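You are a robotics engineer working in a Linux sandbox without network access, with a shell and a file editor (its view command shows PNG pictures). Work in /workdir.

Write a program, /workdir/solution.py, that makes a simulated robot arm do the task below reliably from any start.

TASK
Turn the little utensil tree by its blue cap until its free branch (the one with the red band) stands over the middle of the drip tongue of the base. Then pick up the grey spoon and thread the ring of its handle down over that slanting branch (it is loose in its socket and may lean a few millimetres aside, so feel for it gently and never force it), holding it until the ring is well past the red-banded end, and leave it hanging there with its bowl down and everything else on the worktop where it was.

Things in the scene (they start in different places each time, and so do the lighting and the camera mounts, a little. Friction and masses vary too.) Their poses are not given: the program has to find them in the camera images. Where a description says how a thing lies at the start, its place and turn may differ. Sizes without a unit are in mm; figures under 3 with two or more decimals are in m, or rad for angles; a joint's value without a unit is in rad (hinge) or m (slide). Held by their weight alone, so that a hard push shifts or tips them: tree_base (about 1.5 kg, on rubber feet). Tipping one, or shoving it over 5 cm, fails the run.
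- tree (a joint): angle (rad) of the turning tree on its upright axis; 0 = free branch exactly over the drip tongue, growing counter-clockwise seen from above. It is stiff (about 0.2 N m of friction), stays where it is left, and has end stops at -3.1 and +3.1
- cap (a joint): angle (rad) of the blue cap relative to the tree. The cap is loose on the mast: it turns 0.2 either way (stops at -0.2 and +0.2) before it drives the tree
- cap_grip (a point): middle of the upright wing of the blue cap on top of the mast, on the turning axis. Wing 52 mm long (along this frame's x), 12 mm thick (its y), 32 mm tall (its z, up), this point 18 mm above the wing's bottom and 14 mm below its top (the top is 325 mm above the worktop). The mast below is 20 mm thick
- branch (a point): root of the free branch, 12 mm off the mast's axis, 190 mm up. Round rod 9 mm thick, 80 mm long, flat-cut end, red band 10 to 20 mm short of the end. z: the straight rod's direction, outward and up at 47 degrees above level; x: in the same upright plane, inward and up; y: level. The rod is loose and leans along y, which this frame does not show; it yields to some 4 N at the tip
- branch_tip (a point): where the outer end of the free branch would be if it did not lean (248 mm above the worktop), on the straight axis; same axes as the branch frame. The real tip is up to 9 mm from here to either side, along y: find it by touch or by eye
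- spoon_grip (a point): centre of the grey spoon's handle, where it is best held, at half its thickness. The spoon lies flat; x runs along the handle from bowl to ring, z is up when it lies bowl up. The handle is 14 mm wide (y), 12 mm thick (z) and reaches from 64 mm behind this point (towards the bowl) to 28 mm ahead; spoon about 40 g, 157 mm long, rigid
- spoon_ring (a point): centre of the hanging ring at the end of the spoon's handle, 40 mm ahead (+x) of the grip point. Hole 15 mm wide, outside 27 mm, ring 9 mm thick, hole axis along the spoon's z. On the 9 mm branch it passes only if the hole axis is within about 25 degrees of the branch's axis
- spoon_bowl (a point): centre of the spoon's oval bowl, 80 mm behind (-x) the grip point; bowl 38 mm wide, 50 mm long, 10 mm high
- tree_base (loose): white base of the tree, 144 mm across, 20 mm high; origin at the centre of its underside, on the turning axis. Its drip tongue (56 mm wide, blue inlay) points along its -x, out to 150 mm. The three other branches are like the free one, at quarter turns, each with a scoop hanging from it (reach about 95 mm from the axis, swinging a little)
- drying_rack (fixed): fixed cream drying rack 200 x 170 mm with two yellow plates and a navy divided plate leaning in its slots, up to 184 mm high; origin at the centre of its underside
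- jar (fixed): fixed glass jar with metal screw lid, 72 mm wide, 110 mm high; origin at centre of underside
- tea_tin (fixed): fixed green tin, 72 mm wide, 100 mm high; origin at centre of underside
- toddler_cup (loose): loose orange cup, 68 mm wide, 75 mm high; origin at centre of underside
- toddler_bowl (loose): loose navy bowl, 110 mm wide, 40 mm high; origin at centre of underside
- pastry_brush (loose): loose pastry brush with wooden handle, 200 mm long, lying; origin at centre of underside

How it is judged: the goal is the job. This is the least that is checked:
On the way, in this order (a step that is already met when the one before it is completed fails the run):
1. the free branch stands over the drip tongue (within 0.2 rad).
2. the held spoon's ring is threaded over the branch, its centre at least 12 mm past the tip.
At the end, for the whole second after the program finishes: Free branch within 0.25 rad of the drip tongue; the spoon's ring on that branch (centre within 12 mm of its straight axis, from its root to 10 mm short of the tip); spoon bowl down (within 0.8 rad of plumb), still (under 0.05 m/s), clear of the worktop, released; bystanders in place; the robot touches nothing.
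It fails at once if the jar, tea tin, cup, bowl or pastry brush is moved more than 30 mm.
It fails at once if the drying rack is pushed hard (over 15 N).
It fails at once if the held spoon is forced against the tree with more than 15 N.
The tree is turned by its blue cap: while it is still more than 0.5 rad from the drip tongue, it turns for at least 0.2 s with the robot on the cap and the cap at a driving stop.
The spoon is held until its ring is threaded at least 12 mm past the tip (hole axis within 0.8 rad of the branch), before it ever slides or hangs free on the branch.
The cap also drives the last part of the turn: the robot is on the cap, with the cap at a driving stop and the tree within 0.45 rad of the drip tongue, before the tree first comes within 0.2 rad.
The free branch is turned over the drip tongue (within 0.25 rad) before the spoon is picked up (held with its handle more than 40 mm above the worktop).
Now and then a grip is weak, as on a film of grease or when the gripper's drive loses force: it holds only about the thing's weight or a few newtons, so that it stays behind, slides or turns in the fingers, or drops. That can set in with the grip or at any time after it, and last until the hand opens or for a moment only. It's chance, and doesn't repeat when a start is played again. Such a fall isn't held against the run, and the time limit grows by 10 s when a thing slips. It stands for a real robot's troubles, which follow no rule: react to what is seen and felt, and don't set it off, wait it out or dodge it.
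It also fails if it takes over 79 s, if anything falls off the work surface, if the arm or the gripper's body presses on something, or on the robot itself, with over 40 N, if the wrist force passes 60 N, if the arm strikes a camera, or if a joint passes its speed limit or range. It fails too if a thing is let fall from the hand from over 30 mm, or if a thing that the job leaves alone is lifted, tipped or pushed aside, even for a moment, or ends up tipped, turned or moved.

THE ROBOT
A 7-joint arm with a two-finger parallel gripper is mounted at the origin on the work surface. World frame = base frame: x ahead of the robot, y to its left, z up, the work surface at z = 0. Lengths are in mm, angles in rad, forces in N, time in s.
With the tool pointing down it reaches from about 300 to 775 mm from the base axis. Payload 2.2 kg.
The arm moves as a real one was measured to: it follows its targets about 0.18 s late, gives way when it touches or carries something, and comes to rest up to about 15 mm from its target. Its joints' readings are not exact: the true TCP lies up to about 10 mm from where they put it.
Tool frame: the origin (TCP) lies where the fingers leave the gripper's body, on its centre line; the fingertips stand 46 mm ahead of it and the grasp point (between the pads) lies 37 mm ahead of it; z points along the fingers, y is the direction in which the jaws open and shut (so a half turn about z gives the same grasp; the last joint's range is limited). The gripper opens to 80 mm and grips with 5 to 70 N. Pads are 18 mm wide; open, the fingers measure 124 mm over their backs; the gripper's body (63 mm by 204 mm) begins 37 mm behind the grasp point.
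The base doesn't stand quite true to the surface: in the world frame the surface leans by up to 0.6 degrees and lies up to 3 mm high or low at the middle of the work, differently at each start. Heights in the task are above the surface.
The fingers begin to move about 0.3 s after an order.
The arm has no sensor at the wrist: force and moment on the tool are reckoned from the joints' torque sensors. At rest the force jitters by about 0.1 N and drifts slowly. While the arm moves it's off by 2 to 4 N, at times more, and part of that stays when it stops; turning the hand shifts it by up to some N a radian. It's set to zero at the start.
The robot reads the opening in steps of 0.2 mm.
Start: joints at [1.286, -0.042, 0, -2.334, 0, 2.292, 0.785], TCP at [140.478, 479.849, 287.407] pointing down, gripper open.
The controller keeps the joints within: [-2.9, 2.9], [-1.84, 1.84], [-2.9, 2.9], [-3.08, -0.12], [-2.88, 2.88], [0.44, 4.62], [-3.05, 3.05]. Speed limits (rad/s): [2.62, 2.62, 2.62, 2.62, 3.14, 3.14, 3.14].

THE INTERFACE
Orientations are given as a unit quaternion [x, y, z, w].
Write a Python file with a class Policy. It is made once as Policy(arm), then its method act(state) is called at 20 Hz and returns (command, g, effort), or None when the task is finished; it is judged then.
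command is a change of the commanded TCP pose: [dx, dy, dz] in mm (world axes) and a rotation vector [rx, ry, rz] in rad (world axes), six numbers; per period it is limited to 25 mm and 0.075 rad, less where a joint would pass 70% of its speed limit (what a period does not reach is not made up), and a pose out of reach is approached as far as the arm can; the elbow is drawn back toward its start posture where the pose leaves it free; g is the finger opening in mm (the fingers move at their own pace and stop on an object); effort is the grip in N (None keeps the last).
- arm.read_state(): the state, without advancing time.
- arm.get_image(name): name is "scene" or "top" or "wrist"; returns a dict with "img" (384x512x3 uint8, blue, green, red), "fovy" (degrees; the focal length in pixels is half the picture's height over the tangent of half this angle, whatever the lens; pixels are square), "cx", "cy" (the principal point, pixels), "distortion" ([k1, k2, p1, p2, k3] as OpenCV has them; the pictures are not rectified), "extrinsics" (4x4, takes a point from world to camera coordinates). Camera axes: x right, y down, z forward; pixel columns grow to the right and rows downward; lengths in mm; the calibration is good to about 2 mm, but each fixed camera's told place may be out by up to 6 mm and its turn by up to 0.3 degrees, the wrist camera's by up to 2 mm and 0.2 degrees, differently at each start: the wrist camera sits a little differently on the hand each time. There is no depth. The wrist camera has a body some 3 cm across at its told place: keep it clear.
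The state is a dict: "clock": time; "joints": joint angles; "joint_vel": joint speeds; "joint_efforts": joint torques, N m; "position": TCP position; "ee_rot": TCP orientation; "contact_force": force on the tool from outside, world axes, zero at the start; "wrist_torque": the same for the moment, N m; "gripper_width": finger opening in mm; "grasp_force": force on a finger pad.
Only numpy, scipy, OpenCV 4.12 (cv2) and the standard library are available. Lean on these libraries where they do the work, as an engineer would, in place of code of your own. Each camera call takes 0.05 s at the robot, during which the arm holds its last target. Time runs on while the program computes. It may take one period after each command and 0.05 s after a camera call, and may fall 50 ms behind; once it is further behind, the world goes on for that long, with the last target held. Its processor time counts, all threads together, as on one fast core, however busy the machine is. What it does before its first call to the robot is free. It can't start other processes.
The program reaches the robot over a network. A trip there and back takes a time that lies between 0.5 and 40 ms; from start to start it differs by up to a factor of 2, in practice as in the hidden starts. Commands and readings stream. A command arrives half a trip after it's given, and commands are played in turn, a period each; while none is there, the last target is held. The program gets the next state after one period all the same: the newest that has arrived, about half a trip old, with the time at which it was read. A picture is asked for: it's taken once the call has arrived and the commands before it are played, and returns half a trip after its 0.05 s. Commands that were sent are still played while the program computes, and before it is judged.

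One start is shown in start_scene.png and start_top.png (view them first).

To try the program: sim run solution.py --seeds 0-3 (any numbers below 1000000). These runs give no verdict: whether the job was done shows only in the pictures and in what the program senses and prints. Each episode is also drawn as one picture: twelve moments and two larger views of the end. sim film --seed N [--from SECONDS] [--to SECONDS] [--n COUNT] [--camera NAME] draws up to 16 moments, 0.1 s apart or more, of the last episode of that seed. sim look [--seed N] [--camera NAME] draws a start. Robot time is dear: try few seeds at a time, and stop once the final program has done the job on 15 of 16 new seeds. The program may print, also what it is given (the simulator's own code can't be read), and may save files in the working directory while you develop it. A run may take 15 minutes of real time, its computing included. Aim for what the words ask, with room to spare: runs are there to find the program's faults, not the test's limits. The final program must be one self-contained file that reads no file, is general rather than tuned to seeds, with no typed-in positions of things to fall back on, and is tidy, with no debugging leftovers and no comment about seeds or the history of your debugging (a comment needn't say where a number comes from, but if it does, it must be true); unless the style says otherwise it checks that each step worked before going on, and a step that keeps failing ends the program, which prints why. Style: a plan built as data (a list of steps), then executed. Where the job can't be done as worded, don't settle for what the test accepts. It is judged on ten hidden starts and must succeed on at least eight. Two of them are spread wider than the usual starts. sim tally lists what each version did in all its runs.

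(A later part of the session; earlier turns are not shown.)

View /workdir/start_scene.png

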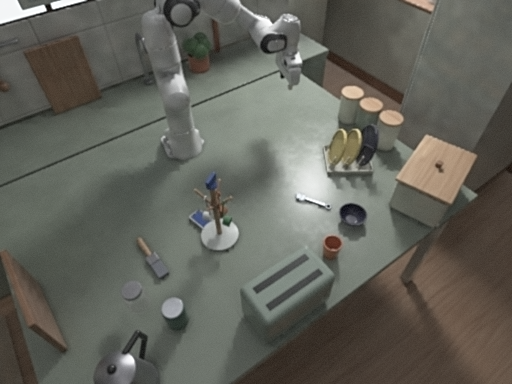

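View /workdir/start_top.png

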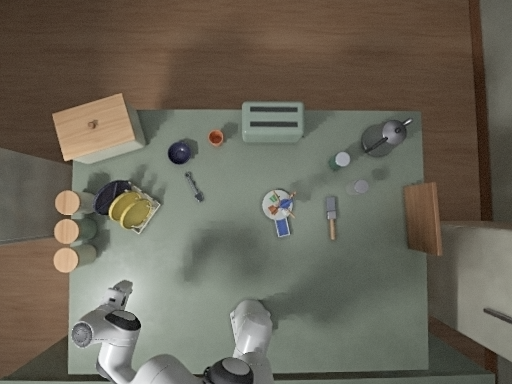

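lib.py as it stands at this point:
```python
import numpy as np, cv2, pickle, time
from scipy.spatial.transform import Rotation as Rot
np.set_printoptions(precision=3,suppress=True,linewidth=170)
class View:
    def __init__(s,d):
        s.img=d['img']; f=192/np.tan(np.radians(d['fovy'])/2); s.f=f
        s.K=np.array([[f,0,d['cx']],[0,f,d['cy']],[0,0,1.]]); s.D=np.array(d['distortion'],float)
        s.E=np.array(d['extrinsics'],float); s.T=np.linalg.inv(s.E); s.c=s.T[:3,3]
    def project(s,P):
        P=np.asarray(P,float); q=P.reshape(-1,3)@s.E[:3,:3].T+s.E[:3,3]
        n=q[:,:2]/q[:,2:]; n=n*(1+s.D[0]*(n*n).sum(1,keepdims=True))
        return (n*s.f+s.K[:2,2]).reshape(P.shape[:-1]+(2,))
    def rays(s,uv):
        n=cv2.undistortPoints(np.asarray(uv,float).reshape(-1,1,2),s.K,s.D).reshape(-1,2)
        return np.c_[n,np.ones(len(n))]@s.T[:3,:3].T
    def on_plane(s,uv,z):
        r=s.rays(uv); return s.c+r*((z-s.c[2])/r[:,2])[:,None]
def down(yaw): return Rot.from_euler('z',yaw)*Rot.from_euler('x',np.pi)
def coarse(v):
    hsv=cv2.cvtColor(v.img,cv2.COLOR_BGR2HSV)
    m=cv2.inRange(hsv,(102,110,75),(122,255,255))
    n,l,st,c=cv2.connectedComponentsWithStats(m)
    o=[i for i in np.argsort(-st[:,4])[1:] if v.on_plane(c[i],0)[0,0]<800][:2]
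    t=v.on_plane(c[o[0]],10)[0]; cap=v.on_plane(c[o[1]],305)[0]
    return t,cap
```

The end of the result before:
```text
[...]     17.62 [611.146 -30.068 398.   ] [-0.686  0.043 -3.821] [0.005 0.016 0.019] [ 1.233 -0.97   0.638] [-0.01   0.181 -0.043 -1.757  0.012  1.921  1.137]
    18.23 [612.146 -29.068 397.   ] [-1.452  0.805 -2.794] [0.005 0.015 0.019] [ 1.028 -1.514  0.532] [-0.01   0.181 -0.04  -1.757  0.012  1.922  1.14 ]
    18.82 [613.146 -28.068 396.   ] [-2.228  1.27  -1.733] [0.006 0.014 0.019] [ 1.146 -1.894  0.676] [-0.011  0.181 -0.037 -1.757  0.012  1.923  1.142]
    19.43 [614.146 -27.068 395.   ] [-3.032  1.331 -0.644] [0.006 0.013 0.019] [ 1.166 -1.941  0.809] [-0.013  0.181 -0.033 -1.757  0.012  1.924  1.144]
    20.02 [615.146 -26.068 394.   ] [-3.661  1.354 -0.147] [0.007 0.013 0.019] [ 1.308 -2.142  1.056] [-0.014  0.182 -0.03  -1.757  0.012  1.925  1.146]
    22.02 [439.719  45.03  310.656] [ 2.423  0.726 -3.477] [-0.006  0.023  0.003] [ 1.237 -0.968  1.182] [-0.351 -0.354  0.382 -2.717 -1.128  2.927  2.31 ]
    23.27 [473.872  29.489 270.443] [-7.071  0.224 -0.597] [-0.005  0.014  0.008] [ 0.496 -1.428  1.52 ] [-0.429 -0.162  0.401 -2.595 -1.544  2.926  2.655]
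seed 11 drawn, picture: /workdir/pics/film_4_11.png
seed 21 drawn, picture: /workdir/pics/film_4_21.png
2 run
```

```bash
cd /workdir; cat > show.py <<'E'
import sys,pickle,cv2,numpy as np,glob
def sheet(ims,n=3,sc=1,out='m.png'):
    ims=[cv2.resize(i,None,fx=sc,fy=sc,interpolation=cv2.INTER_CUBIC) for i in ims]
    while len(ims)%n: ims.append(ims[0]*0)
    cv2.imwrite(out,np.vstack([np.hstack(ims[k:k+n]) for k in range(0,len(ims),n)]))
if __name__=='__main__':
  for k,f in enumerate(sorted(glob.glob('d/p1_*'))):
    log,ims=pickle.load(open(f,'rb')); sheet([i[1]['img'] for i in ims[2:]],3,1.25,f'm{k}.png')
E
python3 show.py
```

View /workdir/m0.png

View /workdir/m1.png

View /workdir/pics/film_4_11.png

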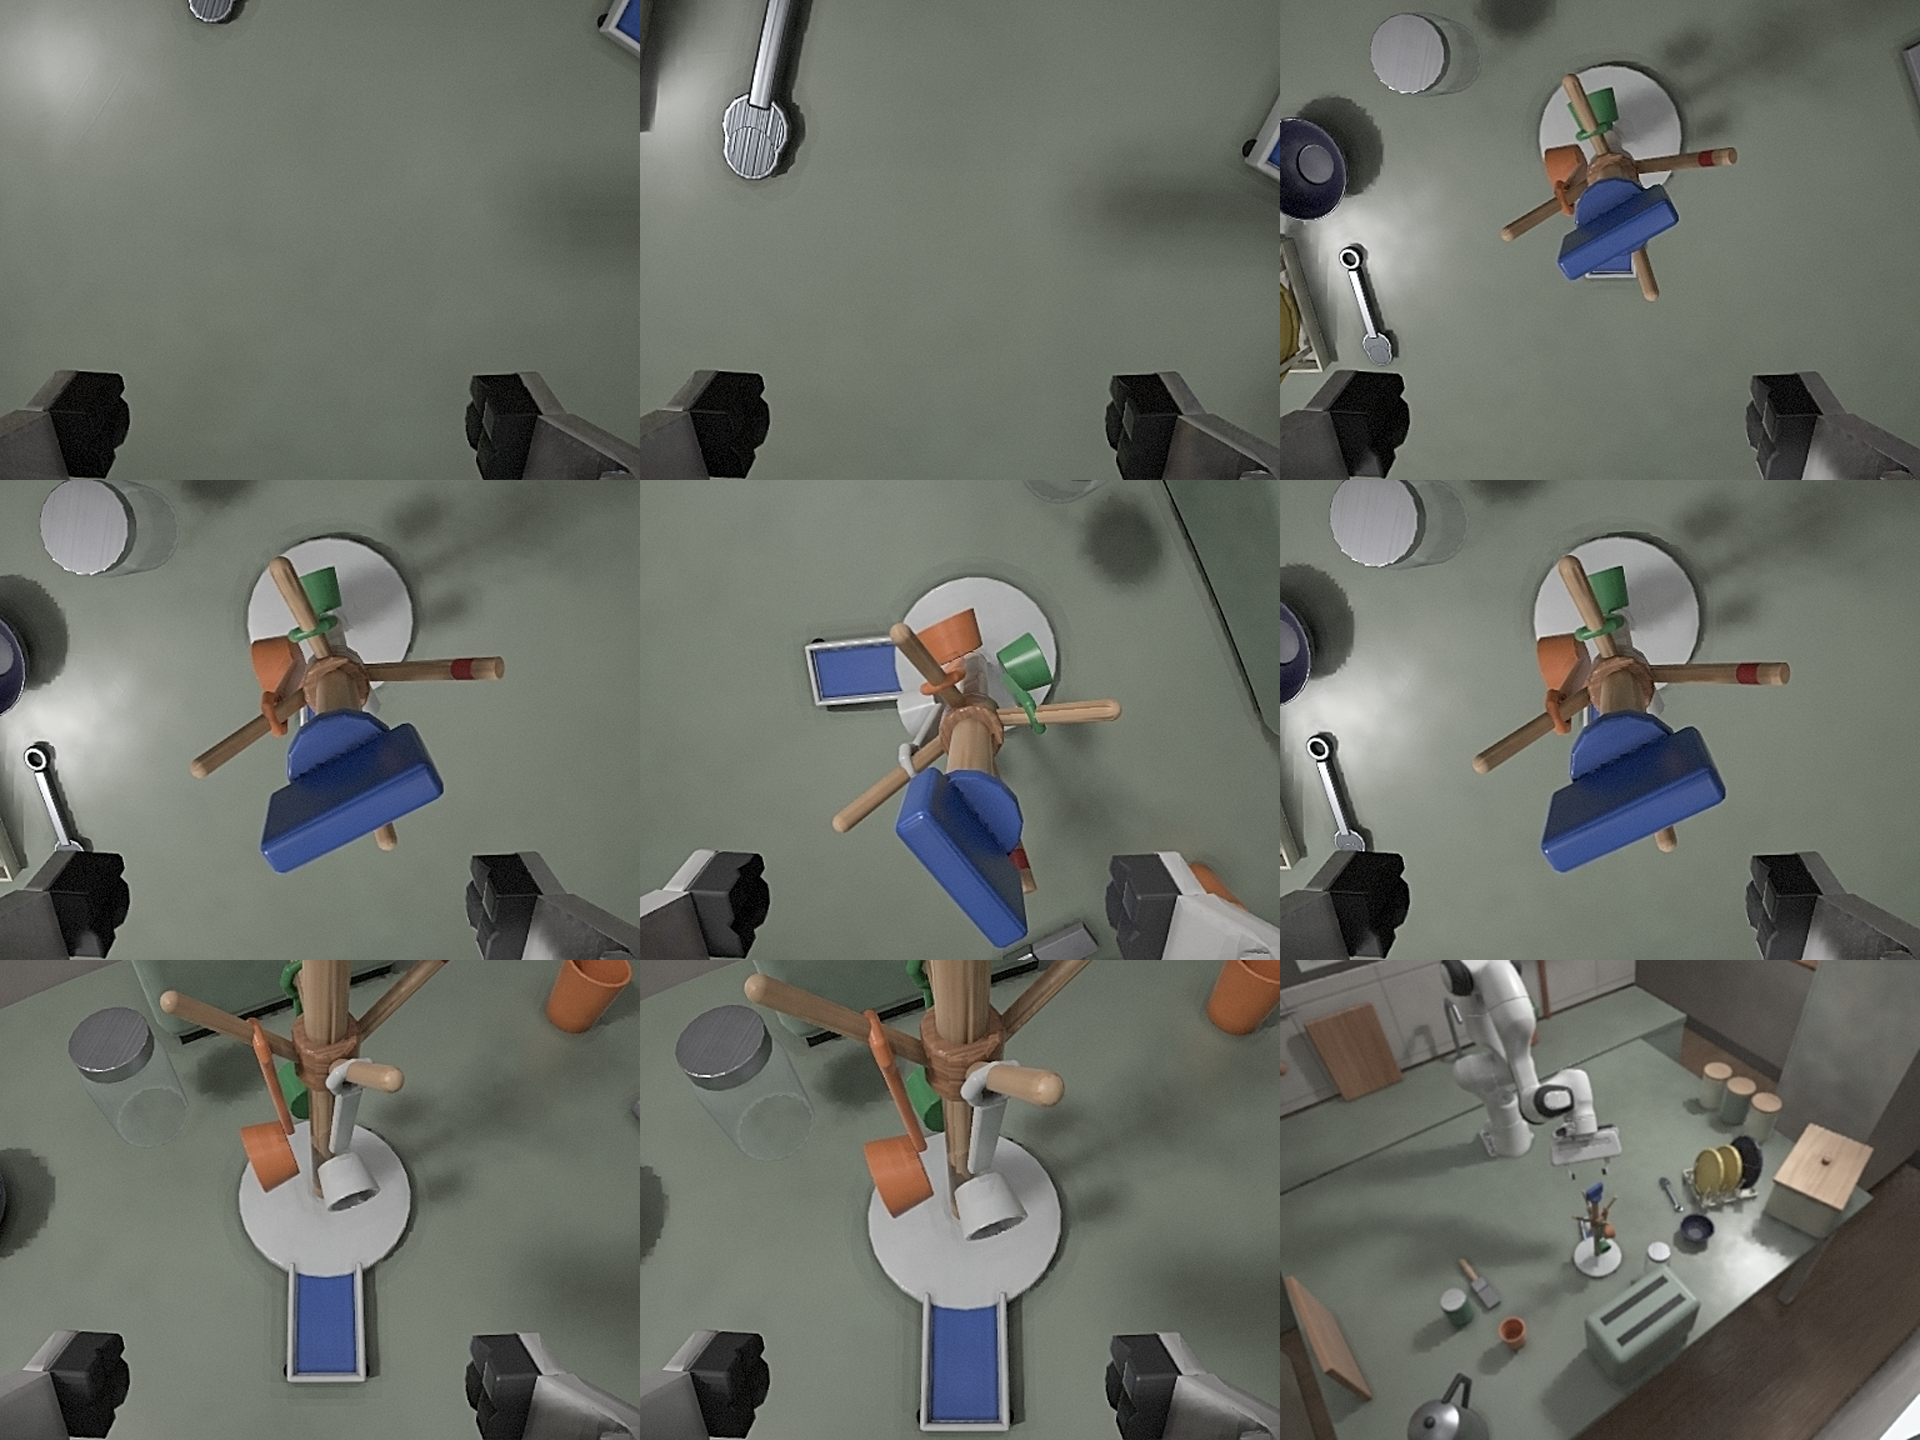

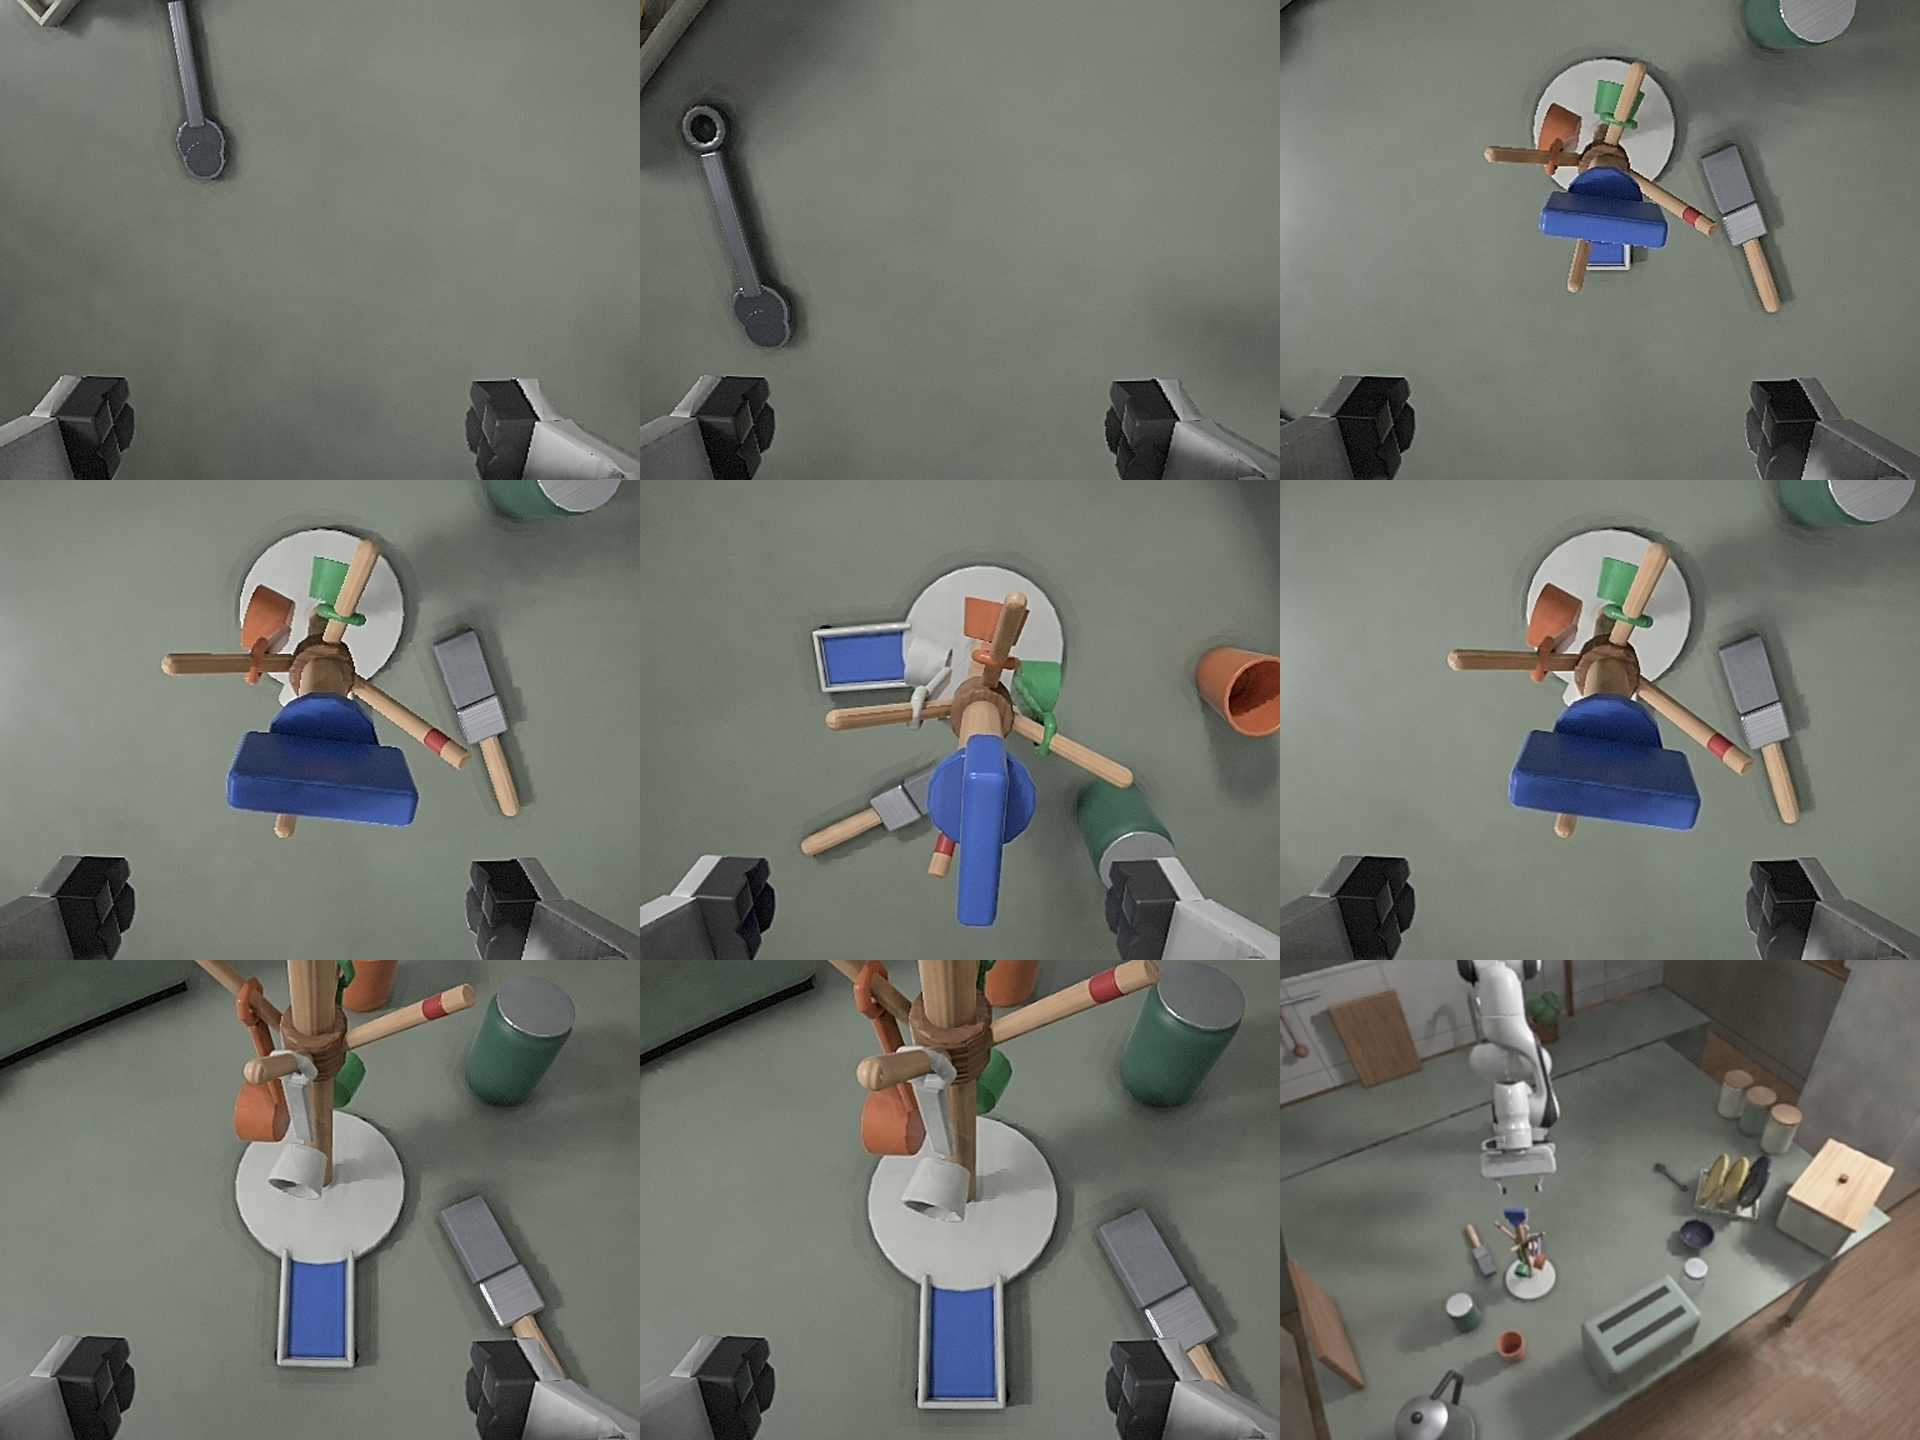

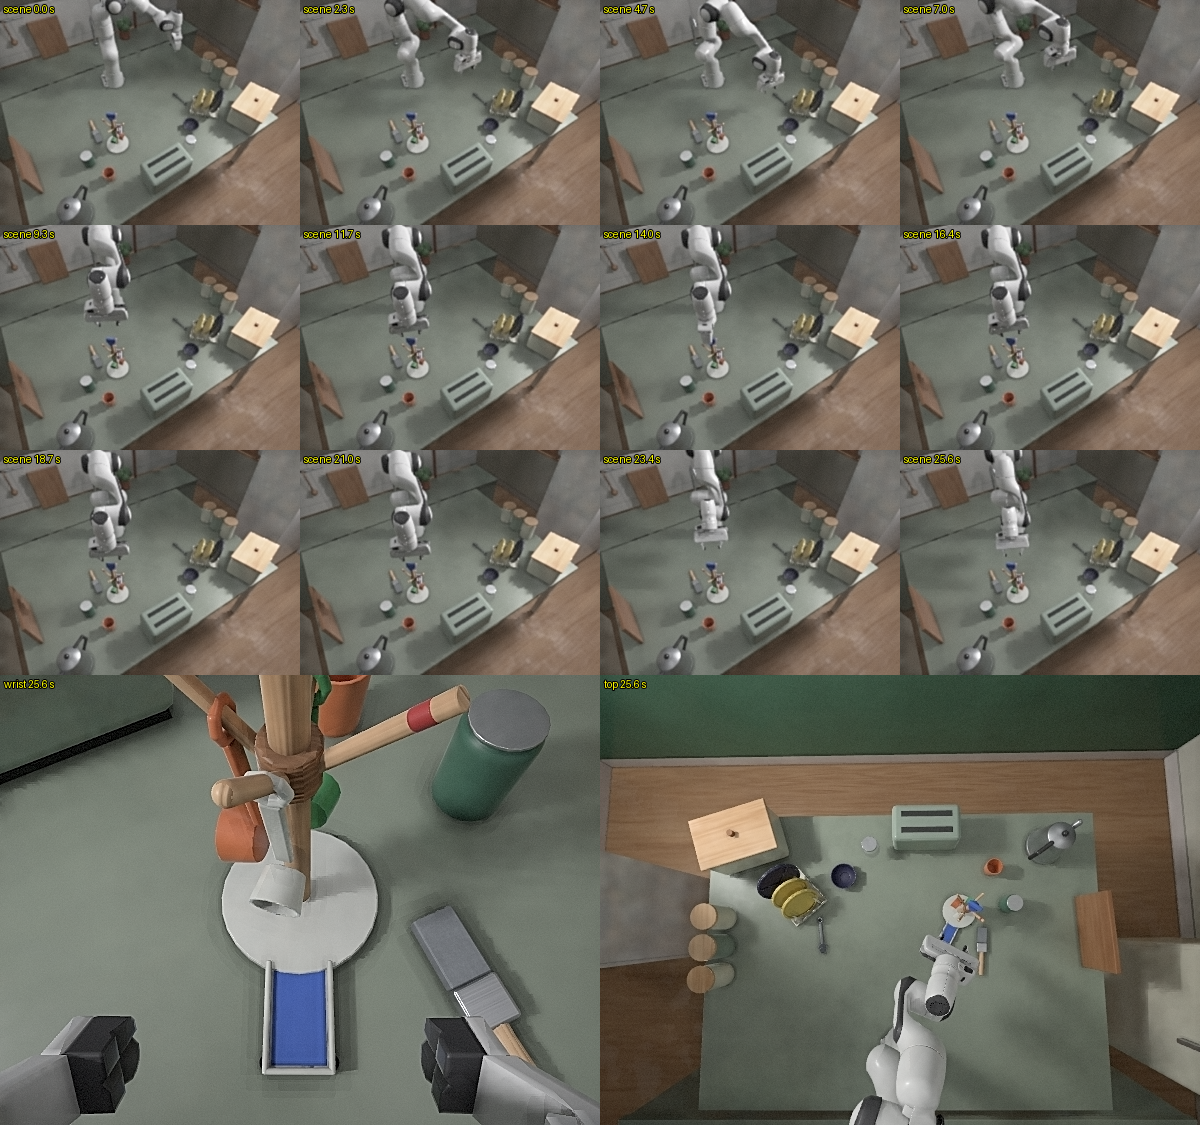

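```bash
cd /workdir; cat > kin.py <<'E'
import numpy as np
from scipy.spatial.transform import Rotation as Rot
DH=[(0,333,0),(0,0,-1),(0,316,1),(82.5,0,1),(-82.5,384,-1),(0,0,1),(88,0,1)]
def fk(q,L=107+66):
    T=np.eye(4); o=[];z=[]
    for (a,d,k),t in zip(DH,q):
        ca,sa=(1,0) if k==0 else (0,k); c,s=np.cos(t),np.sin(t)
        T=T@np.array([[c,-s,0,a],[s*ca,c*ca,-sa,-d*sa],[s*sa,c*sa,ca,d*ca],[0,0,0,1]])
        o.append(T[:3,3]);z.append(T[:3,2])
    p=T[:3,3]+L*T[:3,2]; R=Rot.from_matrix(T[:3,:3])*Rot.from_euler('z',-np.pi/4)
    z=np.array(z); J=np.r_[np.cross(z,p-np.array(o)).T,z.T]
    return p,R,J
E
cat > a1.py <<'E'
from lib import *; from kin import *; import glob
log,ims=pickle.load(open(sorted(glob.glob('d/p1_*'))[0],'rb'))
for i in (0,100,300,450):
    st=log[i][0]; p,R,J=fk(st['joints']); print(R.inv().apply(st['position']-p),(R.inv()*Rot.from_quat(st['ee_rot'])).as_rotvec())
for i in list(range(0,140,3))+list(range(190,400,5)):
    st,pc,qc=log[i]; q=st['joints']; p,R,J=fk(q)
    e=np.r_[pc-st['position'],(Rot.from_quat(qc)*Rot.from_quat(st['ee_rot']).inv()).as_rotvec()]
    print('%.2f'%st['clock'],np.round(1000*np.linalg.pinv(J)@e).astype(int),np.round(st['joint_vel']*1000).astype(int),np.round(st['contact_force'],1))
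for c,d,st in ims:
    if c=='wrist':
        v=View(d); R=Rot.from_quat(st['ee_rot']); print(R.inv().apply(v.c-st['position']),d.keys())
E
python3 a1.py
```

```bash
cd /workdir; for s in 22 25 28 11; do sim look --seed $s --camera scene; done; python3 -c "
import cv2,numpy as np,glob,os
from show import sheet
fs=sorted(glob.glob('pics/look_*'),key=lambda f:int(f[10:-4]))
sheet([cv2.imread(f)[100:240,260:420] for f in fs[-4:]]+[cv2.imread(fs[s+1])[130:270,80:240] for s in (22,25,28,11)],4,3)"
```

View /workdir/m.png

```text
[ 0. -0. -0.] [0. 0. 0.]
[-0. -0.  0.] [ 0. -0.  0.]
[ 0. -0. -0.] [ 0. -0.  0.]
[ 0. -0. -0.] [ 0. -0.  0.]
0.00 [0 0 0 0 0 0 0] [-1 -3 -1 -3 -3  1 -2] [0. 0. 0.]
0.26 [-4 -6 -3 -6  0  0  8] [-1  0  1  1  1 -3  0] [0. 0. 0.]
0.41 [-13 -23 -12 -22  -1  -1  33] [ -7  -1 -51 -10  -1   0  13] [-0.8  0.2  0.1]
0.56 [-23 -50 -20 -43  -3  -3  59] [-91  -9 -81 -41  -2   0 164] [-0.9  0.5 -0.2]
0.71 [-30 -76 -26 -62  -6  -6  80] [-162 -108 -112 -120   -1    3  259] [ 0.4  1.3 -0.9]
0.86 [-38 -88 -30 -69 -13 -13  98] [-223 -207 -135 -176    0    2  335] [ 1.9  1.7 -0.8]
1.01 [-47 -89 -32 -66 -22 -19 112] [-281 -250 -155 -181   -3  -55  389] [ 1.1  2.  -0.3]
1.16 [-54 -83 -32 -57 -28 -22 120] [-334 -238 -161 -158  -58  -75  438] [ 0.8 -0.3  0.1]
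1.31 [-59 -72 -31 -43 -28 -24 120] [-366 -202 -158 -106  -72  -82  448] [-0.3 -0.2  0.6]
1.46 [-60 -58 -28 -29 -28 -26 116] [-384 -143 -148  -50  -65  -85  435] [0.3 0.4 0.3]
1.61 [-56 -44 -25 -15 -26 -26 109] [-376  -87 -129    1  -48  -70  400] [ 1.1 -0.   0.6]
1.76 [-50 -30 -20   0 -23 -29  98] [-341  -48 -106    0  -31  -39  353] [ 1.1 -0.3  0.5]
1.91 [-40 -18 -14  15 -21 -33  85] [-297  -22  -71    0  -11  -11  293] [ 0.3 -0.3 -0.6]
2.06 [-30 -10  -8  24 -19 -35  69] [-238    2  -31   43   -2  -34  224] [ 0.4 -0.5  0.5]
2.21 [-18  -5  -1  23 -16 -32  50] [-164    2    2   46   -1  -36  146] [ 1.3 -0.2  0.3]
2.36 [ -8  -4   5  19 -14 -28  35] [-68   3  -3  18   2 -14  50] [ 0.8 -0.3  0.3]
2.51 [ -4  -4   7  17 -13 -27  30] [-37   0  29   1   1   0  14] [ 0.2 -0.3 -0.2]
2.66 [ -4  -4   6  17 -11 -27  27] [-56  -2  65   4  -4  -1   8] [ 0.1 -0.4 -0.2]
2.81 [ -4  -3   5  17  -9 -27  25] [-60  -2  64   0  -1   0   1] [ 0.1 -0.4 -0.2]
2.96 [ -3  -3   4  17  -6 -27  23] [-60   1  58   0   1   1   2] [ 0.1 -0.5 -0.3]
3.16 [-6 19 -5 20 -2 -8  8] [-45   0  34   0  -1  -2   3] [-0.1 -0.6 -0.1]
3.31 [-12  75 -23  29   4  42 -27] [-95  68   0   2  -1   8  -1] [ 0.  -0.4  1.6]
3.46 [-16 130 -39  46  15  82 -70] [-183  323   -5   13    1  338 -123] [-1.   0.2  1.1]
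3.61 [-17 152 -40  67  36  80 -89] [-185  573  -76  123   57  438 -291] [-1.   0.3  0.9]
3.76 [-17 129 -24  73  44  53 -82] [-183  639  -52  229  135  358 -323] [-0.5 -0.4  1.2]
3.91 [-12  68  -6  54  37  18 -56] [-143  483    0  226   95  192 -202] [ 1.4 -1.4 -0.5]
4.06 [ -7  16   2  29  29   0 -37] [-39 187   0 121  15  29 -42] [ 0.4 -0.5  0.6]
4.21 [ -6   5   3  19  29  -1 -36] [-18  -7  29  22   1   0   3] [ 0.1 -1.   1.1]
4.36 [ -6   5   2  16  28  -1 -35] [-45  -1  54   8   1  -1   0] [ 0.2 -1.   0.8]
4.51 [ -6   5   2  15  26  -1 -34] [-57  -2  53  -2   3  -1   1] [ 0.4 -1.1  0.6]
4.71 [ -6   3   2  15  24  -2 -32] [-47   3  43  -2   1   2  -2] [ 0.3 -1.1  0.8]
4.86 [ -3 -25   2   9  17 -24 -25] [-42   0  41  11  -1   0   3] [ 0.4 -1.   0.4]
5.01 [  1 -77   1  -4   4 -69 -10] [ -27 -100   50    2    2  -60    4] [ 0.8 -1.1 -0.7]
5.16 [   5 -122    1  -14  -12 -103   10] [ -17 -328   60    9    0 -356    4] [ 1.8 -1.  -1.4]
5.31 [   5 -138    5  -13  -24 -117   31] [ -12 -511   77   17    3 -531    4] [ 1.6 -0.5 -1.2]
5.46 [   3 -128   10   -2  -30 -120   46] [ -16 -571   87   49    0 -607   44] [ 1.  -0.6 -0.4]
5.61 [   0 -102   14   14  -29 -112   47] [  -8 -518   92   91  -14 -590   84] [ 1.6 -0.  -0.7]
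5.76 [ -2 -69  14  26 -24 -93  42] [  -6 -400   86  120  -10 -503   77] [ 1.4 -0.4 -1.2]
5.91 [ -4 -37  11  27 -21 -66  35] [ -14 -260   66  110    1 -347   50] [ 0.5 -0.6 -0.5]
6.06 [ -6 -10   7  19 -19 -35  28] [ -18 -118   42   60    0 -158   23] [ 0.6 -1.3 -0.4]
6.21 [-12   2  -1  21 -20 -26  22] [-35   1   9   6   0  -8  -2] [ 0.1 -1.2 -0.3]
6.36 [-21  10 -13  33 -21 -30  12] [-113   -1    1    5  -23   -1    3] [-0.3 -0.6 -0.6]
6.51 [-29  24 -26  51 -20 -36  -3] [-167   -1  -41   44  -41  -21    0] [-0.5 -0.4 -1. ]
6.66 [-34  44 -37  69 -19 -39 -20] [-180   54 -130  123  -48  -45    2] [-0.8 -0.3 -0.3]
6.81 [-36  62 -45  87 -16 -42 -36] [-215  145 -164  211  -35  -48  -59] [-1.2 -0.1  0.3]
6.96 [-36  76 -48 105 -13 -46 -41] [-243  229 -184  298  -10  -55 -128] [-0.1 -0.  -0.1]
7.11 [-36  89 -48 121  -8 -50 -42] [-258  296 -184  377   -3  -74 -136] [ 1.3 -1.   0.5]
9.77 [ -5 -15   0  -9  14  12 -19] [-45  -1  48  -1   0   4   0] [ 0.1 -1.   1.7]
10.02 [ -4 -15   0  -9  12  11 -18] [-42   1  45   1   0   0   2] [ 0.1 -0.9  1.6]
10.32 [ -6 -15   2  -9   9  12 -41] [-34  -1  39   2  -1   1  -1] [ 0.1 -0.9  1.3]
10.57 [  -9  -15    5   -9    6   12 -100] [ -54   -2   56    2   -1    0 -328] [ 0.5 -1.6  0.7]
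10.82 [ -12  -15    8   -9    2   11 -147] [ -65   -4   66    1    0    4 -604] [ 0.3 -1.3  1.7]
11.07 [ -13  -15   11   -9   -2   11 -181] [ -70   -1   74    2   -2    1 -814] [-0.1 -0.8  1.4]
11.32 [ -13  -15   12   -8   -6   10 -198] [ -70    0   73   -3    0    1 -940] [ 1.3 -0.1  0.8]
11.57 [ -13  -15   11   -8   -9   10 -197] [ -66   -1   65    1    2   -2 -967] [ 1.5 -0.2  0.9]
11.82 [ -11  -15   10   -8  -11    9 -177] [ -55    1   58    2    3    0 -885] [ 1.3 -0.7  1. ]
12.07 [  -9  -15    7   -8  -12    9 -141] [ -36   -1   45   -1    0    1 -714] [ 1.  -1.   0.9]
12.32 [ -6 -15   4  -8 -13  10 -92] [ -22    5   20    4    0    1 -465] [ 0.9 -0.2  0.6]
12.57 [ -3 -15   0  -8 -12  10 -38] [  -4    1    3    0    2   -1 -171] [1.8 0.1 0.6]
12.82 [ -2 -15  -1  -8 -12  10 -21] [ -3  -1   2  -3   0   3 -17] [1.2 0.1 0.8]
13.07 [ -2 -15  -1  -8 -12  10 -19] [-2 -1 -1  0  2 -2 -1] [1.  0.2 0.7]
13.37 [ -1 -15  -2  -8 -12  10 -13] [-1  0 -2 -2 -1  4  3] [1.1 0.1 0.6]
13.62 [  3 -15  -6  -9 -10  11  57] [-9 -3 -2 -2 -2 -2 46] [1.3 0.1 0.6]
13.87 [  8 -15 -10  -9  -9  11 125] [  2   0   0   0   2   1 489] [ 1.1 -0.6  0.7]
14.12 [ 11 -15 -13  -9  -8  12 168] [  2   0  -5  -3  -1   0 737] [ 2.2 -0.8  0.8]
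14.37 [ 13 -15 -14  -9  -7  12 195] [ 28  -1 -34   0   0   2 897] [ 1.4 -0.1  0.2]
14.62 [ 14 -15 -14  -9  -5  11 202] [ 45   2 -49  -1  -3   2 972] [1.3 0.1 0.3]
14.87 [ 12 -15 -13  -9  -3  11 189] [ 41  -1 -41  -1   0   2 931] [ 0.4 -0.   0.9]
15.12 [ 10 -15 -11  -9  -2  11 159] [ 29  -1 -29   1  -2   1 794] [ 0.3 -0.4 -0.1]
15.37 [  8 -15  -8  -9  -2  10 115] [ 14  -1 -13  -1   2   0 576] [ 1.2 -0.4 -0.4]
15.62 [  4 -15  -4  -9  -3  10  61] [  0   1  -1  -1   0  -1 292] [ 1.  -0.6  0.3]
15.87 [  2 -15  -2  -9  -4  10  26] [-1 -1  2 -1 -2  3 45] [ 0.9 -0.7  0.8]
16.12 [  2 -15  -2  -9  -4  10  22] [1 0 0 2 2 1 3] [ 1.2 -0.6  0.9]
16.37 [  2 -15  -2  -8  -4  10  21] [ 4 -1 -1 -3  2 -2  3] [ 1.4 -0.6  0.7]
16.68 [  2 -13  -1  -7  -4  11  22] [ 0 -1  1  0  0  2  0] [ 1.2 -0.7  0.7]
16.93 [  3 -11  -1  -6  -4  12  22] [-2  3 -1  0  0 -2  2] [ 1.1 -0.5  0.8]
17.18 [  3 -11  -1  -6  -4  12  22] [-1  5  5  5  4  1  0] [ 1.1 -0.6  0.8]
17.43 [ 3 -8 -1 -5 -4 13 22] [-1  1  4  2  1  0  7] [ 1.2 -0.9  0.5]
17.68 [ 2 -8 -1 -4 -4 12 21] [-1 -1  5  3  0 -3  3] [ 1.2 -1.1  0.6]
17.93 [ 2 -6 -1 -3 -4 13 21] [-4  2  4  1 -3  2  6] [ 1.  -1.2  0.5]
18.18 [ 2 -4 -2 -2 -4 13 20] [ 0 -1  9  1 -3  4  4] [ 0.9 -1.5  0.5]
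18.43 [ 2 -3 -2 -1 -4 13 20] [ 0 -1  3 -3 -2  2 -1] [ 0.9 -1.8  0.6]
18.68 [ 2 -1 -2  0 -5 14 20] [ 2  0  8 -2  2  1  5] [ 1.  -1.8  0.6]
18.93 [ 1 -1 -2  0 -5 13 20] [-2  4  5  1  0 -1  2] [ 1.  -1.9  0.8]
19.18 [ 2  2 -2  2 -5 14 20] [-5 -3  9  0  0  6  4] [ 1.1 -2.   0.7]
19.43 [ 1  3 -2  2 -5 14 20] [ 0  1  7 -1  0  0  4] [ 1.2 -1.9  0.8]
19.68 [ 2  4 -2  3 -6 14 20] [-2  0  4 -3  0  4 -2] [ 1.2 -2.2  0.8]
19.93 [ 2  6 -2  4 -6 14 20] [ 0  2  5  0 -2  4  4] [ 1.2 -2.1  1. ]
20.18 [  6 -24  -1 -46 -16  57  29] [  1  -2   2 -11   2  49  11] [ 1.  -2.1  1.3]
[ 71.308   6.404 -44.411] dict_keys(['img', 'fovy', 'cx', 'cy', 'distortion', 'extrinsics'])
[ 71.29    6.404 -44.374] dict_keys(['img', 'fovy', 'cx', 'cy', 'distortion', 'extrinsics'])
[ 71.298   6.404 -44.398] dict_keys(['img', 'fovy', 'cx', 'cy', 'distortion', 'extrinsics'])
[ 71.291   6.386 -44.415] dict_keys(['img', 'fovy', 'cx', 'cy', 'distortion', 'extrinsics'])
[ 71.307   6.4   -44.419] dict_keys(['img', 'fovy', 'cx', 'cy', 'distortion', 'extrinsics'])
[ 71.297   6.38  -44.413] dict_keys(['img', 'fovy', 'cx', 'cy', 'distortion', 'extrinsics'])
[ 71.309   6.397 -44.41 ] dict_keys(['img', 'fovy', 'cx', 'cy', 'distortion', 'extrinsics'])
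[ 71.295   6.417 -44.384] dict_keys(['img', 'fovy', 'cx', 'cy', 'distortion', 'extrinsics'])
```

```text
picture: /workdir/pics/look_32.png
picture: /workdir/pics/look_33.png
picture: /workdir/pics/look_34.png
picture: /workdir/pics/look_35.png
```

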